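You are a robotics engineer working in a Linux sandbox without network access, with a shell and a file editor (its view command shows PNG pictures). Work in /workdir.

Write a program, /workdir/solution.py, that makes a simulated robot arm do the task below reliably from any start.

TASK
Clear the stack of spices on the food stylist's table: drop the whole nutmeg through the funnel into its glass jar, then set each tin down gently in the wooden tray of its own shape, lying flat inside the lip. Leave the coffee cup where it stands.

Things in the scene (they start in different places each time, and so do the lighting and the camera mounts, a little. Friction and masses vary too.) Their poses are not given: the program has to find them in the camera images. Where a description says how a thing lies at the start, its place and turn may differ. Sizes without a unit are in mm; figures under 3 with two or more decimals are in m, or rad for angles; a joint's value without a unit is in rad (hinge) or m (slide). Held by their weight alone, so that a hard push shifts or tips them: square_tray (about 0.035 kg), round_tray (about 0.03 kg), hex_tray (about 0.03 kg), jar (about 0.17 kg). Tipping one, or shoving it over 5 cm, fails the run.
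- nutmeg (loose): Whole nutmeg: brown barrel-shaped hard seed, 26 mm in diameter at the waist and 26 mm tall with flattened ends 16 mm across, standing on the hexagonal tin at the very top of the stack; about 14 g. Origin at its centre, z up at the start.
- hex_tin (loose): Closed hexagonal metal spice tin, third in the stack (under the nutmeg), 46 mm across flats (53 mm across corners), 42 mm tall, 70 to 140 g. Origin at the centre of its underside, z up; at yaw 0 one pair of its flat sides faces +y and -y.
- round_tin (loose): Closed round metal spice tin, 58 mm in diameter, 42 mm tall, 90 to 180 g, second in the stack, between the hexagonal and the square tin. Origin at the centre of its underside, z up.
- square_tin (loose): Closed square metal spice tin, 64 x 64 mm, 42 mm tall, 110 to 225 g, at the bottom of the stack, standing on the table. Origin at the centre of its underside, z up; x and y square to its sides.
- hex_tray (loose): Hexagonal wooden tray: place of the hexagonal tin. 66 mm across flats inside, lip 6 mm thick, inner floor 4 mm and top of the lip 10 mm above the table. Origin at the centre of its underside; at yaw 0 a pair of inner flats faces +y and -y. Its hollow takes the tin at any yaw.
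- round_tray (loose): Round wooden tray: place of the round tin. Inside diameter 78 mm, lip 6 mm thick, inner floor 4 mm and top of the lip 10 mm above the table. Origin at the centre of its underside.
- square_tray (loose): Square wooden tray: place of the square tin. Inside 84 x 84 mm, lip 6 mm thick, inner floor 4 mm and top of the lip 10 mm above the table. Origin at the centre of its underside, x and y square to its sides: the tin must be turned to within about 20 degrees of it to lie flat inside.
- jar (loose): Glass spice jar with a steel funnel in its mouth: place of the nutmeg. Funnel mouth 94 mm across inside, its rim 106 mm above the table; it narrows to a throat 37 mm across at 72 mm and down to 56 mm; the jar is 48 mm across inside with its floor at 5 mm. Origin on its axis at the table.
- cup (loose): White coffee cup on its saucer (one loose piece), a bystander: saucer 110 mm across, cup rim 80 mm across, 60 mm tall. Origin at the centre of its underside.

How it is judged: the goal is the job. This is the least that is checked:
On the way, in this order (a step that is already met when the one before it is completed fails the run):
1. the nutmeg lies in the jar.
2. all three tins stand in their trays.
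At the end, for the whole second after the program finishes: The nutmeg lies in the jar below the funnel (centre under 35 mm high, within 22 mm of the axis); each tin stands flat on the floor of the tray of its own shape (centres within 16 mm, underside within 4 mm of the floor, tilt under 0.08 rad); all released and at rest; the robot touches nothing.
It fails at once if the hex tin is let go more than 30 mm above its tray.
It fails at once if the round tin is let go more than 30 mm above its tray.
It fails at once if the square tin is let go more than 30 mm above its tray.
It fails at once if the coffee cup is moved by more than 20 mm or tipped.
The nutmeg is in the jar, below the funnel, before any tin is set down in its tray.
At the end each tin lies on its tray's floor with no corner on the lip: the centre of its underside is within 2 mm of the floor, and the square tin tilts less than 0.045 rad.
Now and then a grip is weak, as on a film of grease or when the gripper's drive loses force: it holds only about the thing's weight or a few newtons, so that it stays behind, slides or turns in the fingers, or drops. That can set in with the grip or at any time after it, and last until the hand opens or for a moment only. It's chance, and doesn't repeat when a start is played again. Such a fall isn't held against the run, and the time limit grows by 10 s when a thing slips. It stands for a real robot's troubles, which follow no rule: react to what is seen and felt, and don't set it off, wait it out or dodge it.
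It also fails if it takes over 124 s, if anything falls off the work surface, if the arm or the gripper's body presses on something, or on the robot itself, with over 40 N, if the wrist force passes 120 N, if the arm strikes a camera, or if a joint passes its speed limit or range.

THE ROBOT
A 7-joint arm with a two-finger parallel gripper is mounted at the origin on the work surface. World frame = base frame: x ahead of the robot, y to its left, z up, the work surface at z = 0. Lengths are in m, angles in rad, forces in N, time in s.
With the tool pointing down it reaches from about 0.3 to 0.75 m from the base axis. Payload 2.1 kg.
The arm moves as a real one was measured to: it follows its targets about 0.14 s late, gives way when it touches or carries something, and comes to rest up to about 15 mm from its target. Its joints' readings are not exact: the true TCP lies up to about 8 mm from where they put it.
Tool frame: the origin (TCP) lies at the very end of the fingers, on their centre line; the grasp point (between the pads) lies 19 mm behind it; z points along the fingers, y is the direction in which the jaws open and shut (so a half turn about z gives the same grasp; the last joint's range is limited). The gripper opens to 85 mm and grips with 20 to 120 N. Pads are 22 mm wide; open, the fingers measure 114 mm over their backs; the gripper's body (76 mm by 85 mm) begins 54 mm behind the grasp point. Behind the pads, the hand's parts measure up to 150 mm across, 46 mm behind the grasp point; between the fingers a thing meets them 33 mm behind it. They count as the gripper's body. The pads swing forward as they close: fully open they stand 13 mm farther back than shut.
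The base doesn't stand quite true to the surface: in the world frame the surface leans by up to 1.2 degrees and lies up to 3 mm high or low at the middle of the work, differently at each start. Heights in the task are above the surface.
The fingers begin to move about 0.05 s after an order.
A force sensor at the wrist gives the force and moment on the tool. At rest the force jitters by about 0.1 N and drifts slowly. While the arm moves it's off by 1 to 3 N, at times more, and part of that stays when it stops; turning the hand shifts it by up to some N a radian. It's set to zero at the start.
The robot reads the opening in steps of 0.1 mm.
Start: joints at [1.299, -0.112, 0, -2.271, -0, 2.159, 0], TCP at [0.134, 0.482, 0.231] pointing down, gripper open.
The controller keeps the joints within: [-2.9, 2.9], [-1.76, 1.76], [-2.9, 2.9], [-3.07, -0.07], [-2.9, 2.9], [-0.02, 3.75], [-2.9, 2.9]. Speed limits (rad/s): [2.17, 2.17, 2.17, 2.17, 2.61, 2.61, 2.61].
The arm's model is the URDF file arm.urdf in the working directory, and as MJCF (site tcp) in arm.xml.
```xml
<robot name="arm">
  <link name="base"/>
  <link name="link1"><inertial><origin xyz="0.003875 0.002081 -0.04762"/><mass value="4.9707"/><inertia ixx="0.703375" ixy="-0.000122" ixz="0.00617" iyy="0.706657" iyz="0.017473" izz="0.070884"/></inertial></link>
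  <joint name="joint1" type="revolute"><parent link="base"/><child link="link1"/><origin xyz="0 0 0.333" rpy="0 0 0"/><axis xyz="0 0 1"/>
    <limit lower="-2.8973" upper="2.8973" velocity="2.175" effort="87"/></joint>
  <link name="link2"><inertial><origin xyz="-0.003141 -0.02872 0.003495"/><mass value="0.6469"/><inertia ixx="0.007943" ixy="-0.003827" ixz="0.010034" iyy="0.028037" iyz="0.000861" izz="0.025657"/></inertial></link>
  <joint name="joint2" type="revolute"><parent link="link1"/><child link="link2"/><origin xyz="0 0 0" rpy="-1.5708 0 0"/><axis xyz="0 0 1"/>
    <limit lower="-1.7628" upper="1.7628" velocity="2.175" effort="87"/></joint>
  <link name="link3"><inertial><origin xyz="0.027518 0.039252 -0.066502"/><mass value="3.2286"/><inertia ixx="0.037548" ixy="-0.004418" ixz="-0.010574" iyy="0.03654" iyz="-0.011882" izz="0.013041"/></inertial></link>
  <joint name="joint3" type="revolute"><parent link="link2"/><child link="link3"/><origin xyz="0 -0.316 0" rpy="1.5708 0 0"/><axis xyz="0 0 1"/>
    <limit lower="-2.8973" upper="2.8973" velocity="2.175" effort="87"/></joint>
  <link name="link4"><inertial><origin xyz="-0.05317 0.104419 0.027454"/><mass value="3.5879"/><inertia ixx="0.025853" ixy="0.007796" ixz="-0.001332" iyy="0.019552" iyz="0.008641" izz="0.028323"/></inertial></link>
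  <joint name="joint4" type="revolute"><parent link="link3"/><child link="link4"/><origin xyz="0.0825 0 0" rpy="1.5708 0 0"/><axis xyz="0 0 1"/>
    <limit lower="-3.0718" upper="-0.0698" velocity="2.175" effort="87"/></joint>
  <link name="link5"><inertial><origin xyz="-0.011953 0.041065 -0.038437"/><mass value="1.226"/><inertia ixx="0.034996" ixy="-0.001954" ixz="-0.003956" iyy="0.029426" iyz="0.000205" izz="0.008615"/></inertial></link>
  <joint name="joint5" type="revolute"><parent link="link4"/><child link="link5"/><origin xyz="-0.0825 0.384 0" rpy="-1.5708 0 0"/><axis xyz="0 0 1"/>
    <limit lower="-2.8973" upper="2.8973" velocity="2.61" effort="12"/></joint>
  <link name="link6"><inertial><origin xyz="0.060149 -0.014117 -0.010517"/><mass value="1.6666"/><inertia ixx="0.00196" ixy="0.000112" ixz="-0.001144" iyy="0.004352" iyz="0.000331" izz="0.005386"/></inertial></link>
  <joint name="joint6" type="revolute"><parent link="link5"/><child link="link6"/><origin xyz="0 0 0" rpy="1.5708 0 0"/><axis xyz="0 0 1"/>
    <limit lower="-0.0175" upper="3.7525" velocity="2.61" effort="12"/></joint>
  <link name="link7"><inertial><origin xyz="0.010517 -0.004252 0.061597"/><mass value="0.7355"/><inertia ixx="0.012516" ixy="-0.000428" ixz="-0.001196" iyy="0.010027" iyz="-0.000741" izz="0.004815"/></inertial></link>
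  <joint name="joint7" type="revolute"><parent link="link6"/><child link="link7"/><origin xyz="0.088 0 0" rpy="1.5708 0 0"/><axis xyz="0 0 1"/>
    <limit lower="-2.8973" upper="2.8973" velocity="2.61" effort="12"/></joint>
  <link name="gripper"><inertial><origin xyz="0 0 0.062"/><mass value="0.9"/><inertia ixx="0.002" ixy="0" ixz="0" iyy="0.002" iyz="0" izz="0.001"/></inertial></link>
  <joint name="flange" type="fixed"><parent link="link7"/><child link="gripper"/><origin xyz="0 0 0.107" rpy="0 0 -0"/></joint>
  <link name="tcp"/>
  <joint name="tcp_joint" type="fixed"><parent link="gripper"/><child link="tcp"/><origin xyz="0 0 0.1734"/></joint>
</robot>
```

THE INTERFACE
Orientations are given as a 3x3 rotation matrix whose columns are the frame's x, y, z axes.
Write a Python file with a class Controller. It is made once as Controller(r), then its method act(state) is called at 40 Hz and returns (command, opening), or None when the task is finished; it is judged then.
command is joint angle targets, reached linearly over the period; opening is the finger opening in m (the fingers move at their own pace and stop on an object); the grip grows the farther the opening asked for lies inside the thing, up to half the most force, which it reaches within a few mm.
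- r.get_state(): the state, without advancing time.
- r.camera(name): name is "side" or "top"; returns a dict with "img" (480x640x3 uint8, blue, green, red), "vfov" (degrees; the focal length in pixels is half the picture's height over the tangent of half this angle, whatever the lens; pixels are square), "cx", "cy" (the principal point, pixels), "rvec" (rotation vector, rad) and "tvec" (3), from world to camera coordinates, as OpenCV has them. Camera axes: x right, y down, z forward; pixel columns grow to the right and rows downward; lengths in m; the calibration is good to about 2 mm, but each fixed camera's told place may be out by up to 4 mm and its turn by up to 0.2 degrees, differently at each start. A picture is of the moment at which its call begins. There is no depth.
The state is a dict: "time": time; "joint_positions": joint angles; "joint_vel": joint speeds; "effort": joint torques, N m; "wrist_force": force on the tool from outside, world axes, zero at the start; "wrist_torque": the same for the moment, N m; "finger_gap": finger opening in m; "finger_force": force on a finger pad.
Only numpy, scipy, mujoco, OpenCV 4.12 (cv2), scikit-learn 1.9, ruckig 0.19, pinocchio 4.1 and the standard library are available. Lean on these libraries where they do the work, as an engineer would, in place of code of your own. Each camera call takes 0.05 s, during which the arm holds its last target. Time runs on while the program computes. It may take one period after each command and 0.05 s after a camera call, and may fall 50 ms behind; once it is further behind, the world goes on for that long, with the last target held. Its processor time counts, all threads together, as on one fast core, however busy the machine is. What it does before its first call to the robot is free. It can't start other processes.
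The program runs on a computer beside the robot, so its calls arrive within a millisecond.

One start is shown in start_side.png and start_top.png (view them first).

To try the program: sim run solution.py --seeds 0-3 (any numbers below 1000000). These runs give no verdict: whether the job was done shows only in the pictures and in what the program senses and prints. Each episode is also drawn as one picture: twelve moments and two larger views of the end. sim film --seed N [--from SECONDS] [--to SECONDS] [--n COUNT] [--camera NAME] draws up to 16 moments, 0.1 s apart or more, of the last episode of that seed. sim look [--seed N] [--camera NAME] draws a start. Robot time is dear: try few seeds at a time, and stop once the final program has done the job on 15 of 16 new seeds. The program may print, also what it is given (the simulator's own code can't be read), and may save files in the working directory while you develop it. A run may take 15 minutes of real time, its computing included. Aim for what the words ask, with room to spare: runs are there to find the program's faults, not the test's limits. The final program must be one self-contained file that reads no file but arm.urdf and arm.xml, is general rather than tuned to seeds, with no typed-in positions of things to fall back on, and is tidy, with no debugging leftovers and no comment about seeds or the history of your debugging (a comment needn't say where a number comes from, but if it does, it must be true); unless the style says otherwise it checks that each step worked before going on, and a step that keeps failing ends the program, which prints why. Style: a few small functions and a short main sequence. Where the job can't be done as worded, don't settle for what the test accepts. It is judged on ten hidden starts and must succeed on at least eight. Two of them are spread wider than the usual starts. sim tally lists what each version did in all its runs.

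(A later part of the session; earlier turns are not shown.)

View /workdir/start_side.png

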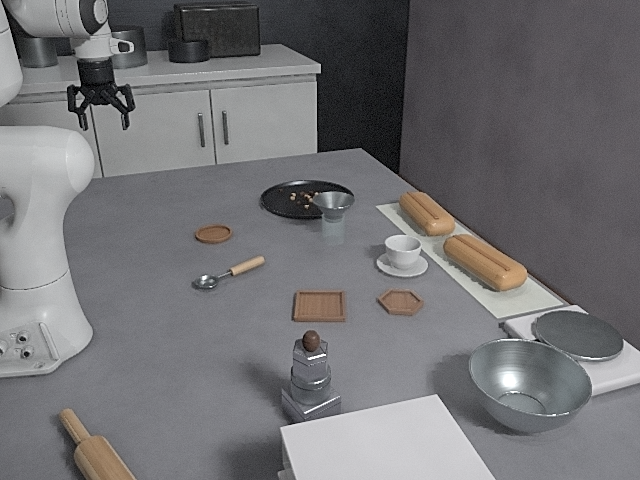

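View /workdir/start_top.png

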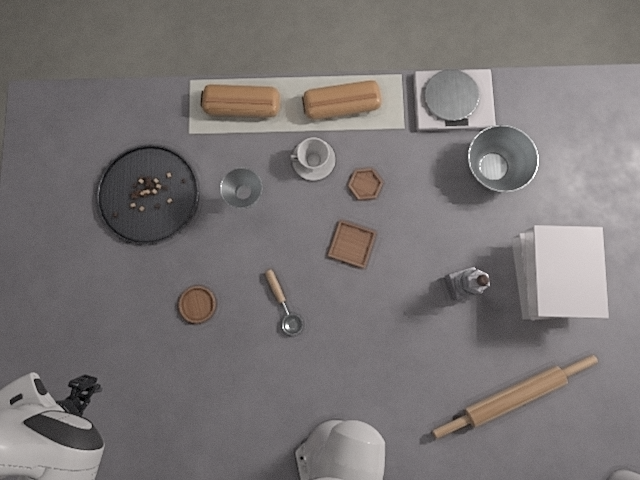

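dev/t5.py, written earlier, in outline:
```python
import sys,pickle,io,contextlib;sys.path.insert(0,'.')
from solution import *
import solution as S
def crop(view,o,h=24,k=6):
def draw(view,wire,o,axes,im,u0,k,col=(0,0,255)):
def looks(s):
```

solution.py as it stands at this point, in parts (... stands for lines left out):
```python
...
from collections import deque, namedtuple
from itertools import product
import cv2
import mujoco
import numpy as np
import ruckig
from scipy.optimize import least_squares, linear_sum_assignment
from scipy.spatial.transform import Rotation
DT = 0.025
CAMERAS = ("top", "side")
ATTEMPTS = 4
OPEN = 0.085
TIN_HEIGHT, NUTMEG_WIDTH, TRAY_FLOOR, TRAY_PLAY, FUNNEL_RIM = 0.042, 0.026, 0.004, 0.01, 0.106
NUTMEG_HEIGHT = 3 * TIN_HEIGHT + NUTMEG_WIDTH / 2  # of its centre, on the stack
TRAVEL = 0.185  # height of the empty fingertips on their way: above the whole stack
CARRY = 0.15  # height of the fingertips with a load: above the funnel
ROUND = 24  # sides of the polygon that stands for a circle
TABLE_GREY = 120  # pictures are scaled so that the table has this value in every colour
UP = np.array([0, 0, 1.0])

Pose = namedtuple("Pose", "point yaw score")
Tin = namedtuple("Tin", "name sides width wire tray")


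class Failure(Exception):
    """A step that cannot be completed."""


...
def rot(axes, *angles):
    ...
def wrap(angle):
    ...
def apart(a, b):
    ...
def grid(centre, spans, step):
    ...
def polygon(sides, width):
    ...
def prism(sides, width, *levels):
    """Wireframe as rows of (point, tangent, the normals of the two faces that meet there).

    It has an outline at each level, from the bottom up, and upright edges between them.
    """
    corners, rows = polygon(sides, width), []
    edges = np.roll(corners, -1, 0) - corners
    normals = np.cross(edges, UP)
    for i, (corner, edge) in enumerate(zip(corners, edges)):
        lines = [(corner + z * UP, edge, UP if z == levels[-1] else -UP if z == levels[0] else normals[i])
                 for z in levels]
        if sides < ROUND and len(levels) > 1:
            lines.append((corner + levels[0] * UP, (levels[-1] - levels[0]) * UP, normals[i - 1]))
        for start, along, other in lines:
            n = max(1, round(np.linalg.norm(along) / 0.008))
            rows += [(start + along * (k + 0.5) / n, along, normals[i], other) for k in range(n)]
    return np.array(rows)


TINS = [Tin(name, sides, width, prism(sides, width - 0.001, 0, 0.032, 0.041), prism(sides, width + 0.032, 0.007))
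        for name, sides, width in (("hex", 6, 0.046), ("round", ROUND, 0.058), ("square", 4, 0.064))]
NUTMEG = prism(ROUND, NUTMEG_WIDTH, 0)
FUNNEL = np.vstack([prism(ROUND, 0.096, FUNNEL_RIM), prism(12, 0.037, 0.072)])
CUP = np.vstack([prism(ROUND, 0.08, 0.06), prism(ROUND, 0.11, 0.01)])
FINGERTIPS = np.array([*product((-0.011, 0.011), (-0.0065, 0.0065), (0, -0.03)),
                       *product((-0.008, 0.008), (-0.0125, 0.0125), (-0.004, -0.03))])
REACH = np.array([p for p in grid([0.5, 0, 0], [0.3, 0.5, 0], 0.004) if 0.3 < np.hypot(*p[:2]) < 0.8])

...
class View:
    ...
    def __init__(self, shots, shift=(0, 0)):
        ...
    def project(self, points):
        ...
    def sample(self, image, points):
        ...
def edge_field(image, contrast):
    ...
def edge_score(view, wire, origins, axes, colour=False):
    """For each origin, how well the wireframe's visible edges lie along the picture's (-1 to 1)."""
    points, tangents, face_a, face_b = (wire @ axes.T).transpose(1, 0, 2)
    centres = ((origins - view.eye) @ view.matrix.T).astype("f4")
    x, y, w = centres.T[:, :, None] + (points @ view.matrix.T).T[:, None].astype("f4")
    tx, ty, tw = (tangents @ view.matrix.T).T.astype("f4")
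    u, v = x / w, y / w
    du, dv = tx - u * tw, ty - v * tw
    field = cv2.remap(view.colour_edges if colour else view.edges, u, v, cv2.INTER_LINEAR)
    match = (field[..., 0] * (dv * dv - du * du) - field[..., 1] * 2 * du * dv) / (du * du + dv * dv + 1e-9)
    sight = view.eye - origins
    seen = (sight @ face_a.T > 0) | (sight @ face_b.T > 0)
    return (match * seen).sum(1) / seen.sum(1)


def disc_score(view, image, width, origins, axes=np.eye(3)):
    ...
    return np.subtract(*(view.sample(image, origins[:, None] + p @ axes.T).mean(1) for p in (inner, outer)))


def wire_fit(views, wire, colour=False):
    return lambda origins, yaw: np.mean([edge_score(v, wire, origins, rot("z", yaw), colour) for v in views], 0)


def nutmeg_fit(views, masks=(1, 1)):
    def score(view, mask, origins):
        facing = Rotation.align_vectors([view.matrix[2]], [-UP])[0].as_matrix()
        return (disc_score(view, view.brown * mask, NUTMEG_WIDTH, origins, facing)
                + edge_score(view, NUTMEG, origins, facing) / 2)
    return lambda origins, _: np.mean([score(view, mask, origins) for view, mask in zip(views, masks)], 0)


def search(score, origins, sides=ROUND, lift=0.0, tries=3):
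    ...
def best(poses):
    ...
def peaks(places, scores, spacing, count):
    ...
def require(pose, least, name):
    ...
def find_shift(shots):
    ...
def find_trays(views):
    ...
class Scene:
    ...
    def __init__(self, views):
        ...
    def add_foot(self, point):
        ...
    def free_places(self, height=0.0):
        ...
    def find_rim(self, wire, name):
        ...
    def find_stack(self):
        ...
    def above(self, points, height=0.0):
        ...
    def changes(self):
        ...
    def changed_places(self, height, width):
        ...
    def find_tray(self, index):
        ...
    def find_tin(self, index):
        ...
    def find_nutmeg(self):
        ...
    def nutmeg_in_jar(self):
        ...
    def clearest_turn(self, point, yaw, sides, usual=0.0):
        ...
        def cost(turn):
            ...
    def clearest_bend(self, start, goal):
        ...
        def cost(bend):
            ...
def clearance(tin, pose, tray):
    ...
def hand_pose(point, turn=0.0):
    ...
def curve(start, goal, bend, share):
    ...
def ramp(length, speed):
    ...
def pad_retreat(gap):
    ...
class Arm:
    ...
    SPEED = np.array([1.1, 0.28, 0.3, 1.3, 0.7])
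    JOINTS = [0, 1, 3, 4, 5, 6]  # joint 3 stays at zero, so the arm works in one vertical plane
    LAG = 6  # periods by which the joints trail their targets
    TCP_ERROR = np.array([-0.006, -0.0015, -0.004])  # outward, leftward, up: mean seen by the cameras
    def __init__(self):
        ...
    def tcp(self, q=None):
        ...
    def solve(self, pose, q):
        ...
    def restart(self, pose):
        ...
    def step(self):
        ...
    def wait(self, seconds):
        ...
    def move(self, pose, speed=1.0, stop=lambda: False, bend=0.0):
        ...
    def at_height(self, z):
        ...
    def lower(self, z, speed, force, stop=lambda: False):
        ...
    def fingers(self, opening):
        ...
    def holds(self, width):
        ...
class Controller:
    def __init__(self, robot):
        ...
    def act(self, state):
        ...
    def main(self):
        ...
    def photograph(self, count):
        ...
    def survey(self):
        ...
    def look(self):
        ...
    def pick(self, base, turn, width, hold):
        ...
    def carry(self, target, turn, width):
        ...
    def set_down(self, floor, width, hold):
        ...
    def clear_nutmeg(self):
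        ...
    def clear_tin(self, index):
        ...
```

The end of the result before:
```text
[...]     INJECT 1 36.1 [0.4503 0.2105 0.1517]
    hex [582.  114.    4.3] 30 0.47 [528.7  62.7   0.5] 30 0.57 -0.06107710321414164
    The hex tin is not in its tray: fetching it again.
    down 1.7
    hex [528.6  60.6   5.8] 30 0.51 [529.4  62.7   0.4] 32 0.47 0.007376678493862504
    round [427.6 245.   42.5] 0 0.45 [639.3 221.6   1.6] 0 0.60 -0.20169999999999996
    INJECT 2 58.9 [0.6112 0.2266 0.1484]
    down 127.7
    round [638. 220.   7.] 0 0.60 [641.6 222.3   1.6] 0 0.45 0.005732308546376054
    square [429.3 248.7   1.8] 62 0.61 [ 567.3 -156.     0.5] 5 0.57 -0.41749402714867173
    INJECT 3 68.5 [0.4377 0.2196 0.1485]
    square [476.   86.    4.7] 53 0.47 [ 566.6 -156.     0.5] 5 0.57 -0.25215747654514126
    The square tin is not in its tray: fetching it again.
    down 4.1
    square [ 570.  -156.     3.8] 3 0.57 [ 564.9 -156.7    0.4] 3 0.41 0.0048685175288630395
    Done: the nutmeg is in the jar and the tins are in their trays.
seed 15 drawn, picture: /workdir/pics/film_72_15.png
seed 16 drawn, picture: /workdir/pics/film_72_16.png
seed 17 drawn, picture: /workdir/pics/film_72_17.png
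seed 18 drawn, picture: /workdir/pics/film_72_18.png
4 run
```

```bash
cd /workdir; python - <<'E'
import cv2,numpy as np
cv2.imwrite('dev/z.png',np.vstack([cv2.imread(f'pics/film_72_{s}.png')[675:] for s in(15,16,17)]))
E
sim film --seed 16 --from 22.7 --to 23.8 --n 12;sim film --seed 17 --from 35.6 --to 37.1 --n 16
```

View /workdir/dev/z.png

View /workdir/pics/part_2_16.png

```text
picture: /workdir/pics/part_2_16.png
picture: /workdir/pics/part_3_17.png
```

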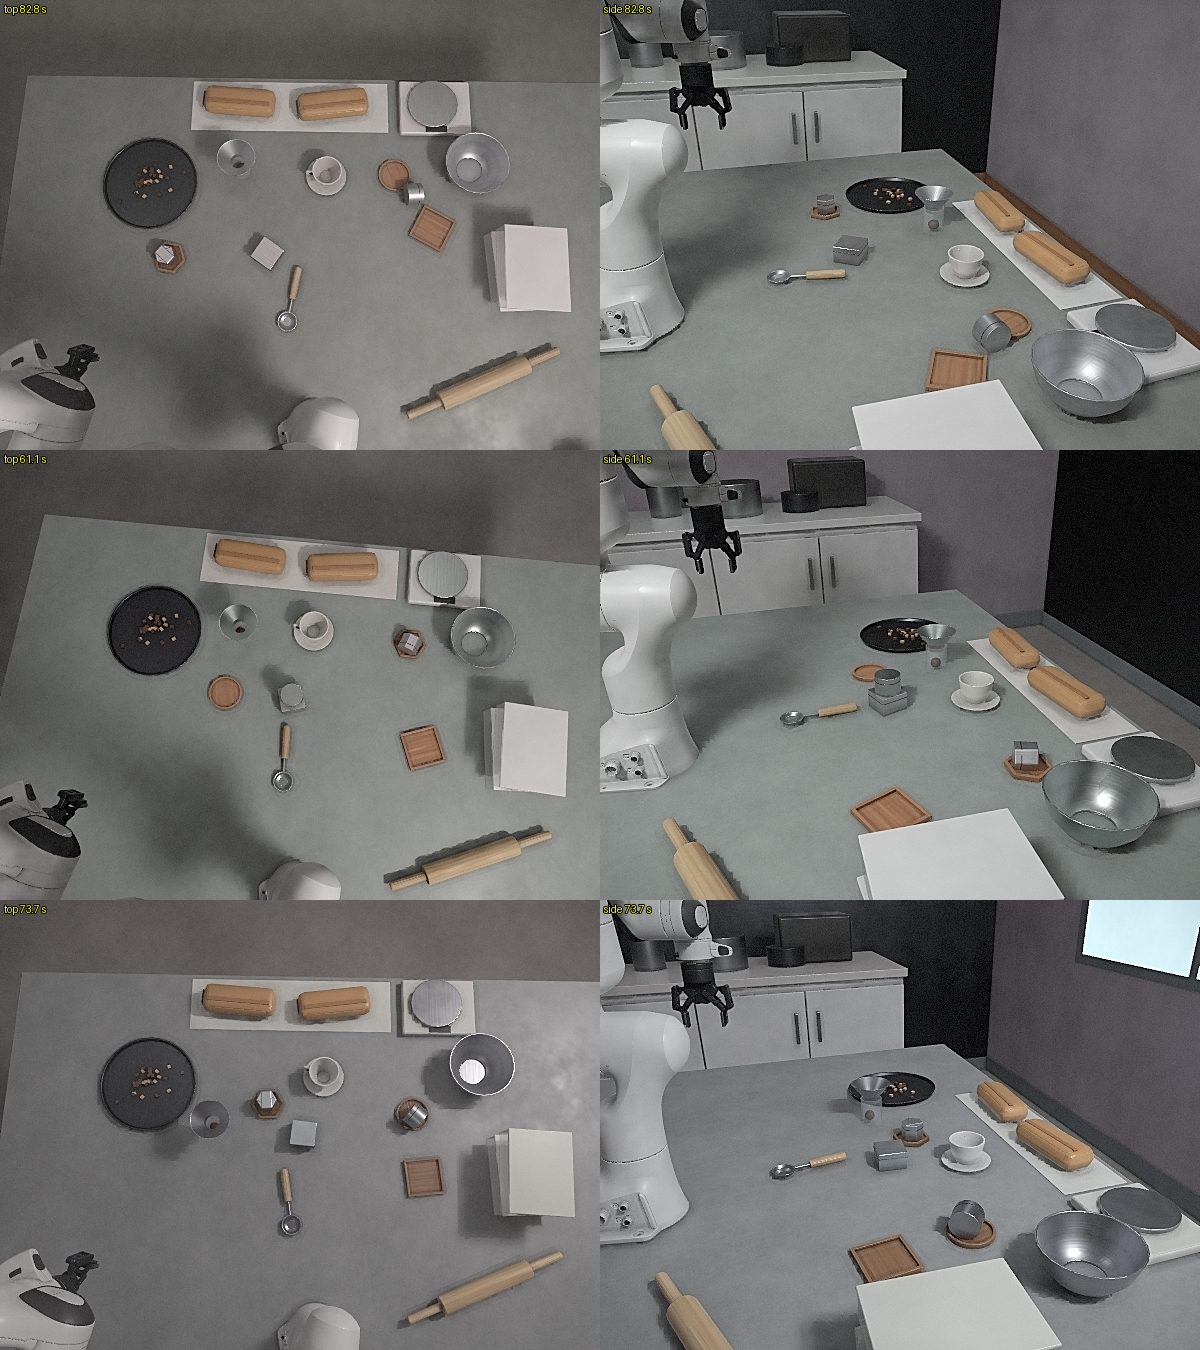

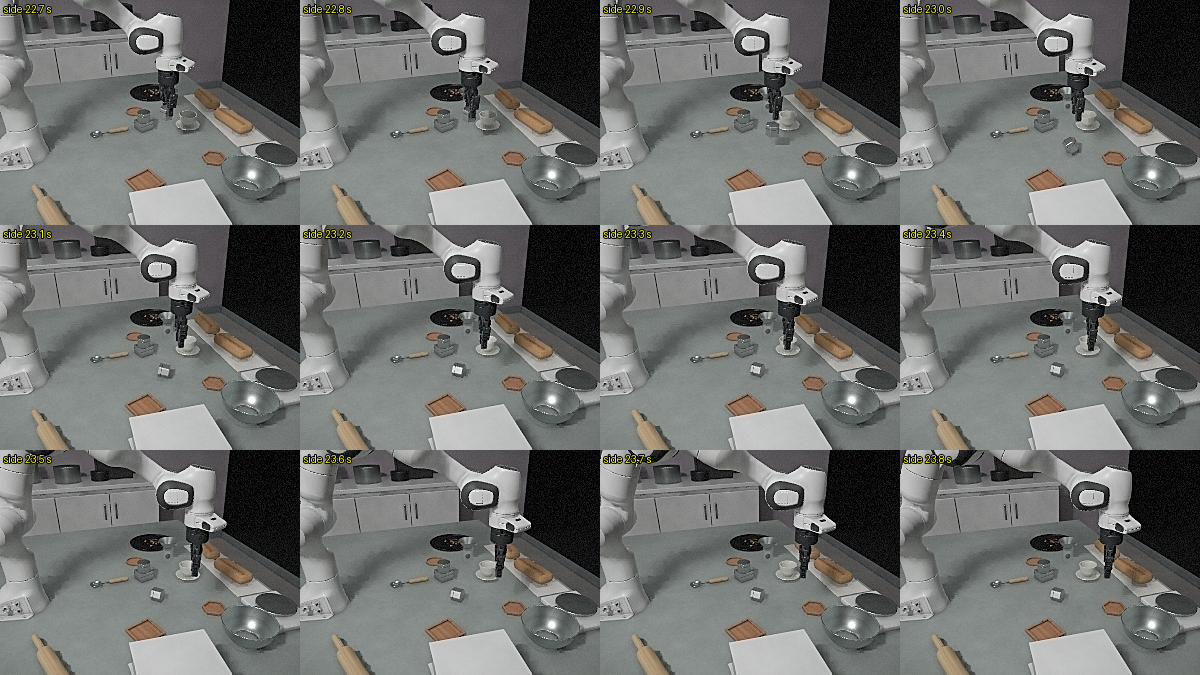

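```bash
cd /workdir; python - <<'E'
exec(open('dev/ed.py').read())
rep('normals = np.cross(edges, UP)\n','normals = np.cross(edges, UP) / np.linalg.norm(edges[0])\n')
rep('if sides < ROUND and len(levels) > 1:','if len(levels) > 1:')
rep('''    seen = (sight @ face_a.T > 0) | (sight @ face_b.T > 0)
''','''    front_a, front_b = sight @ face_a.T > 0, sight @ face_b.T > 0
    smooth = abs((face_a * face_b).sum(1) - 0.95) < 0.04  # edges along a round wall show only as its outline
    seen = np.where(smooth, front_a ^ front_b, front_a | front_b)
''')
between('TINS = [Tin(','NUTMEG = prism','''def make_tin(name, sides, width):
    """Wireframes of a tin (bottom, seam of the lid, top) and of its tray. Lying, its lid faces -x."""
    upright, inverted = (prism(sides, width - 0.001, *levels) for levels in ((0, 0.032, 0.041), (0, 0.01, 0.041)))
    lying = upright @ np.array([[0, -1, 0], [0, 0, 1], [-1, 0, 0]])
    lying[:, 0] += TIN_HEIGHT / 2, 0, width / 2
    wires = {"upright": upright, "lying": lying, "inverted": inverted}
    return Tin(name, sides, width, wires, prism(sides, width + 0.032, 0.007))


TINS = [make_tin("hex", 6, 0.046), make_tin("round", ROUND, 0.058), make_tin("square", 4, 0.064)]
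''')
rep('"name sides width wire tray"','"name sides width wires tray"')
s=s.replace('tin.wire)','tin.wires["upright"])')
save()
E
cat > dev/t9.py <<'E'
import sys;sys.path.insert(0,'dev')
from t5 import *
import time
N={s:[0,1,2] for s in (0,1,2,3,4,5,6,7,8,11,14)}
seq={s:[(1,0),(2,0),(2,1),(3,1),(3,2),(4,2)] for s in N}
seq[13]=[(1,0),(2,0),(2,1),(3,1),(4,1),(6,1)];seq[15]=[(2,0),(3,0),(4,0),(4,1),(5,1)];seq[16]=[(1,0),(2,0),(3,0),(5,0)];seq[17]=[(1,0),(2,0),(2,1),(3,1),(4,1),(5,1),(6,1)];seq[18]=[(2,0),(3,0),(4,0),(4,1),(5,1),(5,2),(6,2),(7,2)]
ims=[]
for s,q in seq.items():
    V=looks(s)
    with contextlib.redirect_stdout(io.StringIO()):sc=Scene(V[0])
    o=[]
    for k,i in q:
        sc.views=V[k];tin=TINS[i];t=time.process_time()
        P=sc.changed_places(TIN_HEIGHT,tin.width)+.002*UP
        for ot in sc.tins[:i]+sc.tins[i+1:]:P=P[apart(P,ot)>.045]
        P=np.vstack([grid(sc.tins[i],[.018,.018,0],.003),P])
        F={n:search(wire_fit(sc.views,w),P,1 if n=='lying' else tin.sides,.004,5) for n,w in tin.wires.items()}
        n=max(F,key=lambda n:F[n].score);p=F[n];sc.tins[i]=p.point
        fl=search(lambda o_,y:wire_fit(sc.views,tin.wires['lying'])(o_,F['lying'].yaw+np.pi),F['lying'].point[None],lift=.002,tries=1).score
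        o.append(f"{tin.name[0]}:"+'/'.join('%d'%(100*f.score) for f in F.values())+(f' FLIP{fl*100:.0f}' if n=='lying' else ''))
        if n!='upright':
            for v in sc.views:
                im,u0=crop(v,p.point+.02*UP,32,5);draw(v,tin.wires[n],p.point,rot('z',p.yaw),im,u0,5);ims.append(im)
    print(s,*o,len(P),round(time.process_time()-t,1))
ims+=[ims[0]*0]*(-len(ims)%6)
cv2.imwrite('dev/z.png',np.vstack([np.hstack(ims[i:i+6]) for i in range(0,len(ims),6)]))
E
OMP_NUM_THREADS=1 python dev/t9.py
```

View /workdir/dev/z.png

```text
0 h:51/29/49 h:48/23/45 r:47/32/46 r:62/28/60 s:54/25/49 s:55/20/51 2719 1.7
1 h:37/24/35 h:42/26/39 r:50/27/49 r:59/26/58 s:58/29/55 s:56/24/49 2416 1.6
2 h:48/30/42 h:48/26/43 r:44/27/43 r:55/23/48 s:44/34/40 s:58/39/58 2735 1.6
3 h:50/28/47 h:46/27/44 r:53/29/49 r:53/28/42 s:56/24/54 s:62/41/62 2558 1.7
4 h:45/22/43 h:46/28/45 r:45/30/47 r:57/25/54 s:61/28/55 s:51/35/50 2760 1.8
5 h:48/21/44 h:36/25/32 r:43/28/39 r:64/27/62 s:55/27/54 s:56/36/53 1990 1.5
6 h:36/26/31 h:44/25/41 r:49/29/45 r:52/27/47 s:53/28/49 s:61/33/58 2707 1.8
7 h:46/23/44 h:50/26/46 r:45/22/43 r:62/33/57 s:54/26/52 s:50/19/44 2494 1.7
8 h:44/25/39 h:46/26/45 r:51/25/43 r:59/33/52 s:57/29/51 s:61/32/63 2694 1.7
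11 h:44/19/40 h:39/25/37 r:47/29/45 r:60/31/53 s:54/26/56 s:53/30/53 2488 1.6
14 h:44/23/41 h:52/26/48 r:55/28/51 r:61/28/60 s:59/25/53 s:60/39/55 2175 1.5
13 h:44/18/41 h:44/23/42 r:41/26/35 r:26/33/27 FLIP26 r:30/31/29 FLIP25 r:29/31/29 FLIP26 1114 0.9
15 h:39/22/40 h:40/21/36 h:45/29/39 r:52/28/48 r:26/30/25 FLIP26 1783 1.4
16 h:47/24/44 h:27/46/30 FLIP38 h:29/54/31 FLIP46 h:29/50/32 FLIP42 871 0.4
17 h:41/26/36 h:41/26/38 r:43/24/37 r:28/30/28 FLIP24 r:28/32/29 FLIP26 r:36/38/38 r:34/39/36 FLIP32 1354 1.1
18 h:45/26/39 h:46/26/41 h:51/26/50 r:47/32/46 r:59/33/56 s:60/39/59 s:47/28/45 s:56/19/53 2719 1.7
```

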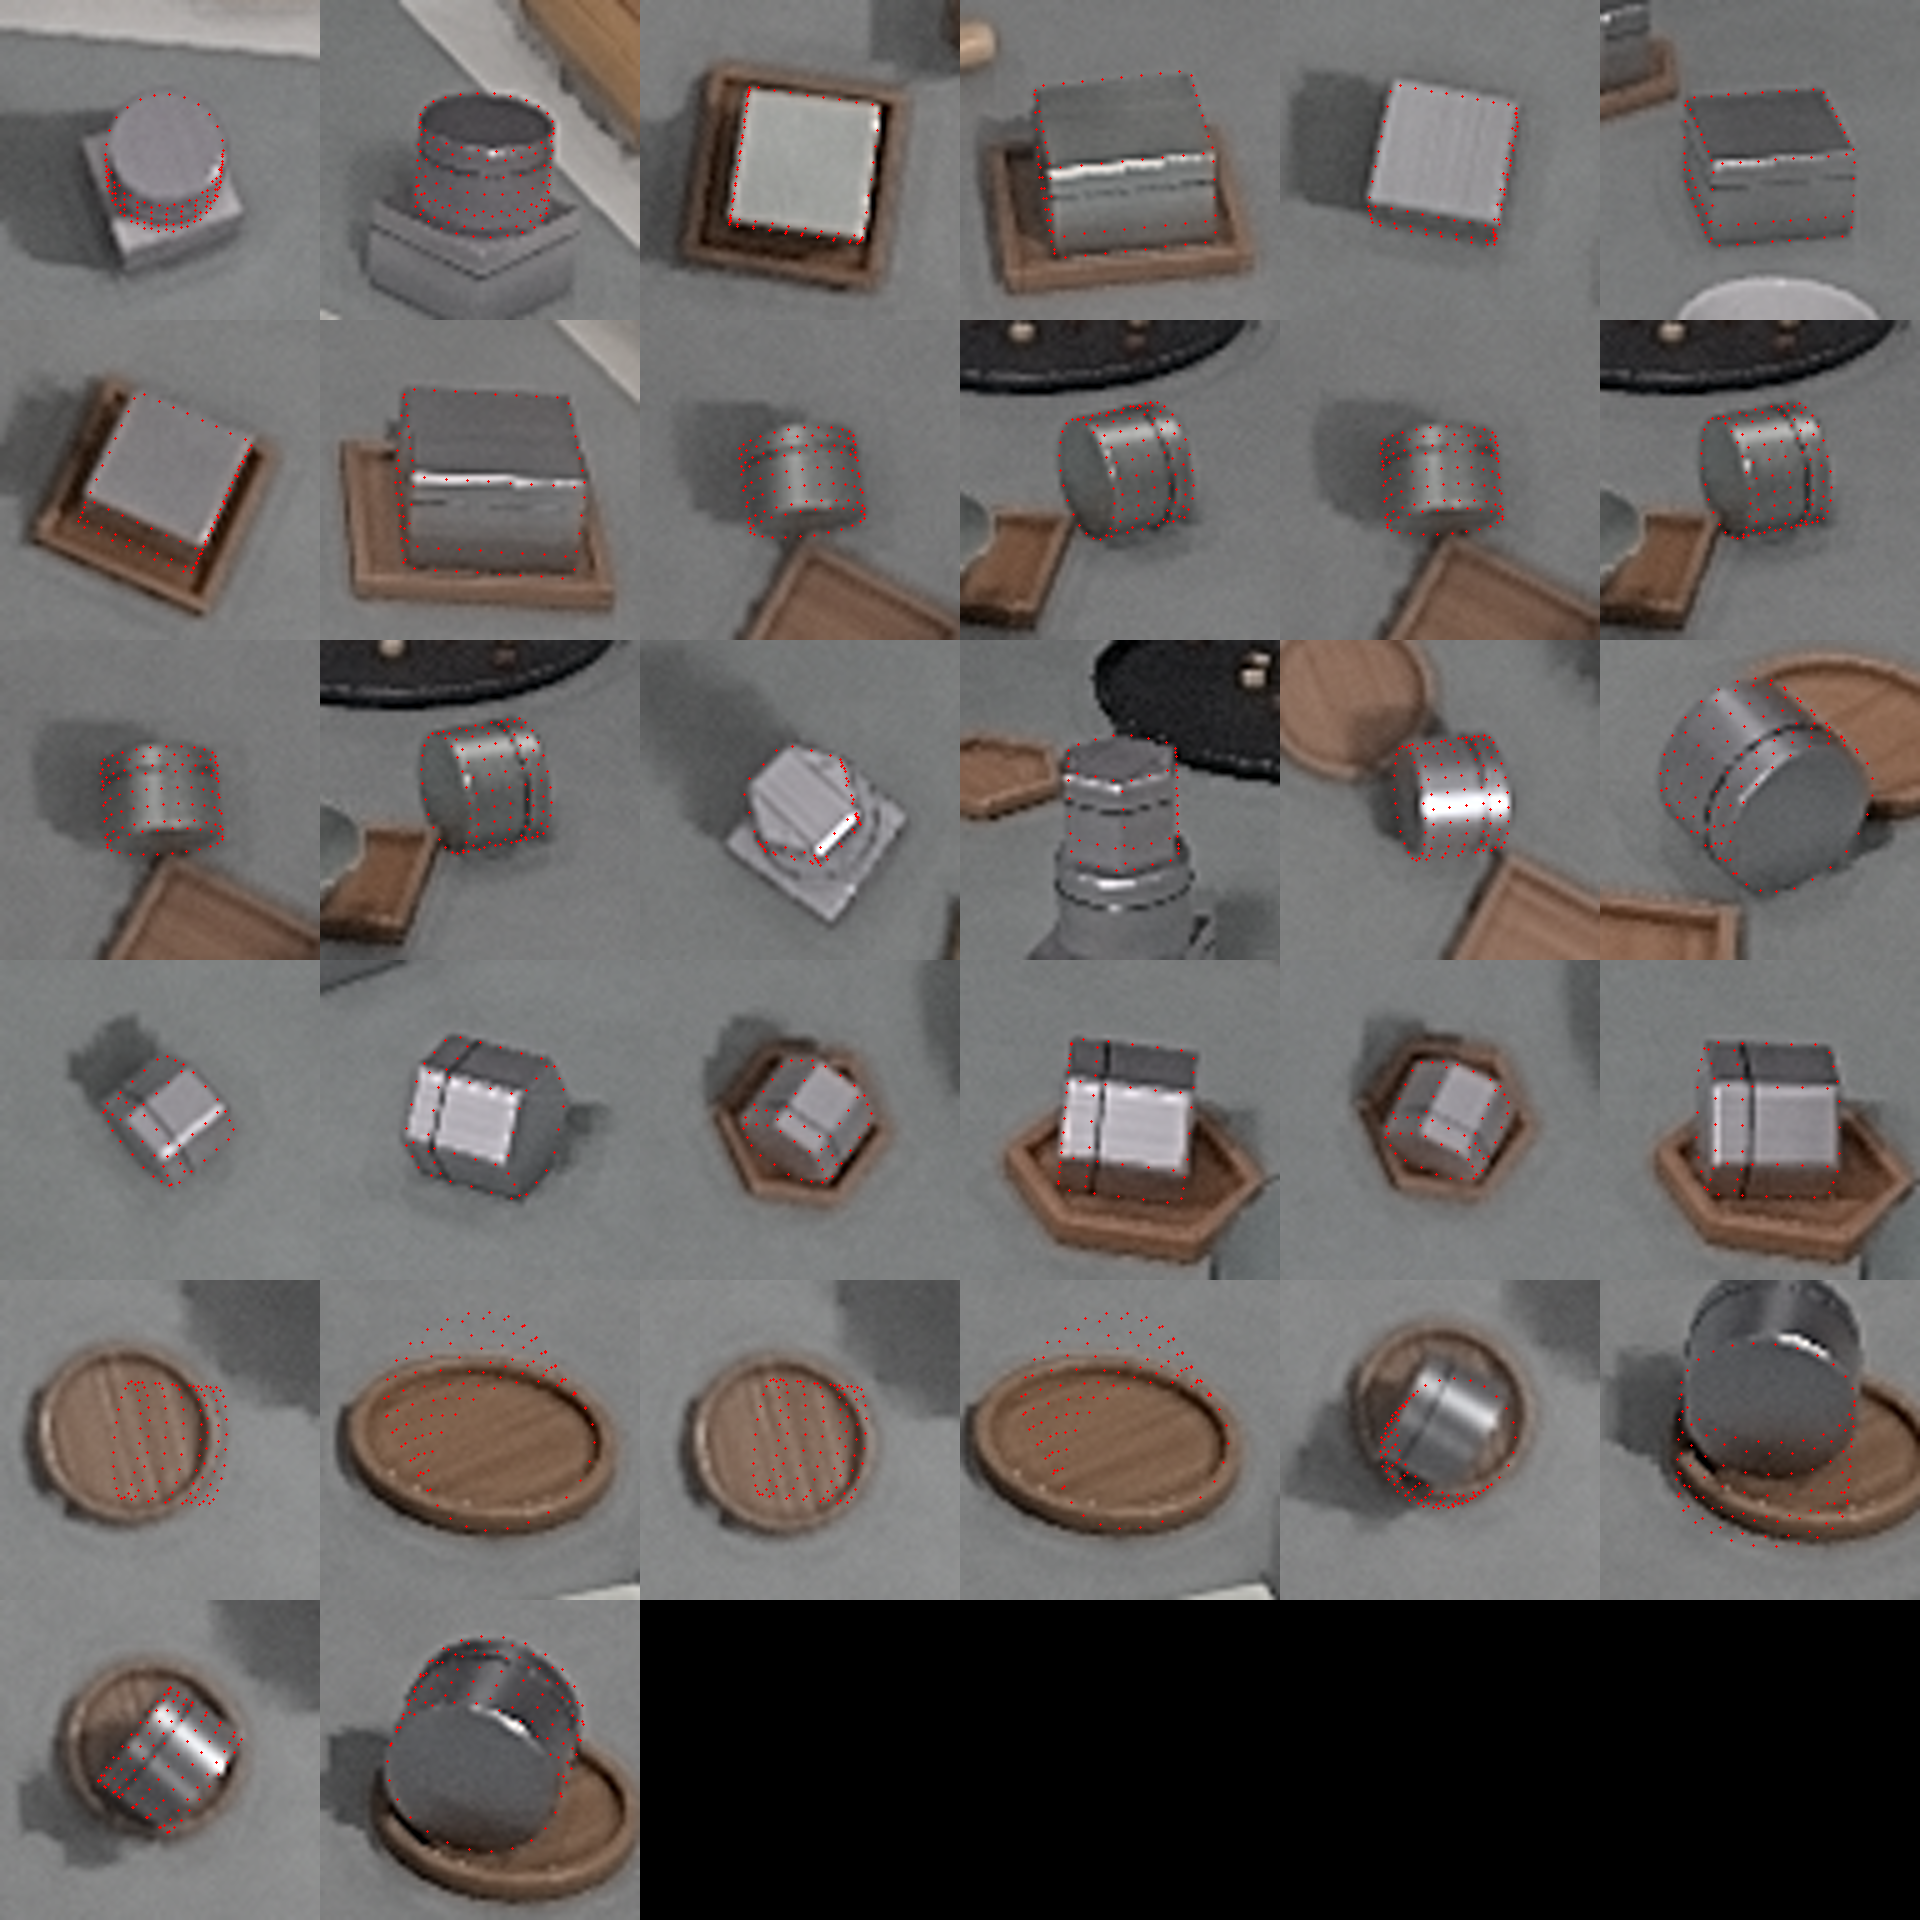

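```bash
cd /workdir; python - <<'E'
exec(open('dev/ed.py').read())
between('    upright, inverted = (prism','\n\nTINS = [','''    upright = prism(sides, width - 0.001, 0, 0.032, 0.041)
    lying = upright @ np.array([[0, -1, 0], [0, 0, 1], [-1, 0, 0]])
    lying[:, 0] += TIN_HEIGHT / 2, 0, width / 2
    return Tin(name, sides, width, upright, lying, prism(sides, width + 0.032, 0.007))
''')
rep('"name sides width wires tray"','"name sides width upright lying tray"')
s=s.replace('tin.wires["upright"]','tin.upright')
rep('def nutmeg_fit','''def tin_fit(views, wire):
    """Like wire_fit, but a tin's top is not brown."""
    edges, top, lid = wire_fit(views, wire), views[0], polygon(6, 0.03) + TIN_HEIGHT * UP
    return lambda origins, yaw: edges(origins, yaw) - 0.2 * top.sample(top.brown, origins[:, None] + lid).mean(1)


def seam_darkness(view, tin, pose, height):
    """How much of a dark line runs round a standing tin at about this height."""
    points, _, normals, _ = (prism(tin.sides, tin.width, height) @ rot("z", pose.yaw).T).transpose(1, 0, 2)
    front = pose.point + points[normals @ (view.eye - pose.point) > 0.3]
    rows = view.sample(view.grey, front + np.arange(-7, 8)[:, None, None] * 0.001 * UP).mean(1)
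    return (np.minimum(rows[:-6], rows[6:]) - rows[3:-3]).max()


def nutmeg_fit''')
save()
E
python - <<'E'
t=open('dev/t9.py').read()
i=t.index("        F={n:search");j=t.index("    print(s,*o")
t=t[:i]+'''        u=search(tin_fit(sc.views,tin.upright),P,tin.sides,.004,5);l=search(tin_fit(sc.views,tin.lying),P,1,.004,8) if u.score<.45 else u._replace(score=0)
        ly=l.score>.9*u.score;p=l if ly else u;sc.tins[i]=p.point
        o.append(f"{tin.name[0]}:{u.score*100:.0f}/{l.score*100:.0f} "+('LY' if ly else '[%.0f %.0f]'%tuple(seam_darkness(sc.views[1],tin,u,h) for h in(.031,.011))))
        if ly:
            for v in sc.views:
                im,u0=crop(v,p.point+.02*UP,32,5);draw(v,tin.lying,p.point,rot('z',p.yaw),im,u0,5);ims.append(im)
'''+t[j:]
t=t.replace("sc.views=V[k];","sc.views=V[k];sc.first=V[k-1];")
open('dev/t9.py','w').write(t)
E
OMP_NUM_THREADS=1 python dev/t9.py
```

View /workdir/dev/z.png

```text
0 h:52/0 [11 0] h:48/0 [8 -6] r:48/0 [13 0] r:63/0 [16 -4] s:55/0 [14 -1] s:55/0 [21 -6] 1685 0.3
1 h:38/25 [1 1] h:42/26 [8 -3] r:51/0 [10 -1] r:60/0 [13 -2] s:58/0 [17 -3] s:57/0 [20 -3] 1664 0.3
2 h:48/0 [24 0] h:48/0 [26 -2] r:45/27 [10 0] r:55/0 [13 -3] s:44/35 [1 -1] s:59/0 [19 -1] 1806 0.3
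3 h:51/0 [24 -0] h:47/0 [15 -2] r:54/0 [17 0] r:54/0 [-14 0] s:56/0 [5 -4] s:63/0 [11 -1] 1688 0.3
4 h:45/0 [18 2] h:47/0 [12 -2] r:45/0 [12 -1] r:57/0 [12 -2] s:61/0 [13 -2] s:52/0 [16 -4] 1749 0.3
5 h:49/0 [22 -0] h:37/25 [12 -3] r:43/29 [17 -0] r:65/0 [14 -1] s:55/0 [17 -5] s:57/0 [11 1] 1601 0.3
6 h:36/26 [29 2] h:45/26 [28 -5] r:49/0 [18 1] r:52/0 [3 -1] s:53/0 [41 -3] s:62/0 [28 -3] 1719 0.3
7 h:46/0 [22 -1] h:51/0 [18 -1] r:45/0 [14 2] r:63/0 [10 -2] s:54/0 [16 -4] s:51/0 [12 -3] 1613 0.3
8 h:45/26 [24 -1] h:47/0 [13 -3] r:51/0 [21 -1] r:59/0 [13 -2] s:58/0 [28 -3] s:62/0 [19 -4] 1696 0.3
11 h:44/20 [22 1] h:40/26 [9 -1] r:47/0 [9 1] r:61/0 [14 -2] s:55/0 [10 -3] s:53/0 [8 -2] 1644 0.3
14 h:45/24 [11 1] h:52/0 [22 -4] r:56/0 [22 -1] r:61/0 [11 -3] s:60/0 [35 -3] s:60/0 [20 -2] 1512 0.3
13 h:45/19 [31 0] h:45/24 [31 -8] r:42/27 [26 -1] r:27/34 LY r:30/31 LY r:29/31 LY 169 0.3
15 h:40/22 [13 2] h:41/21 [16 -1] h:45/0 [10 -4] r:53/0 [18 1] r:26/30 LY 1472 1.2
16 h:48/0 [18 1] h:27/47 LY h:27/54 LY h:30/51 LY 174 0.2
17 h:42/27 [-1 1] h:41/26 [8 -3] r:43/25 [16 0] r:29/30 LY r:28/29 LY r:29/38 LY r:29/40 LY 708 0.7
18 h:45/0 [12 2] h:47/0 [7 -2] h:51/0 [11 -5] r:47/0 [9 -1] r:60/0 [6 -1] s:61/0 [11 -4] s:47/0 [3 -0] s:57/0 [14 -5] 1620 0.3
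```

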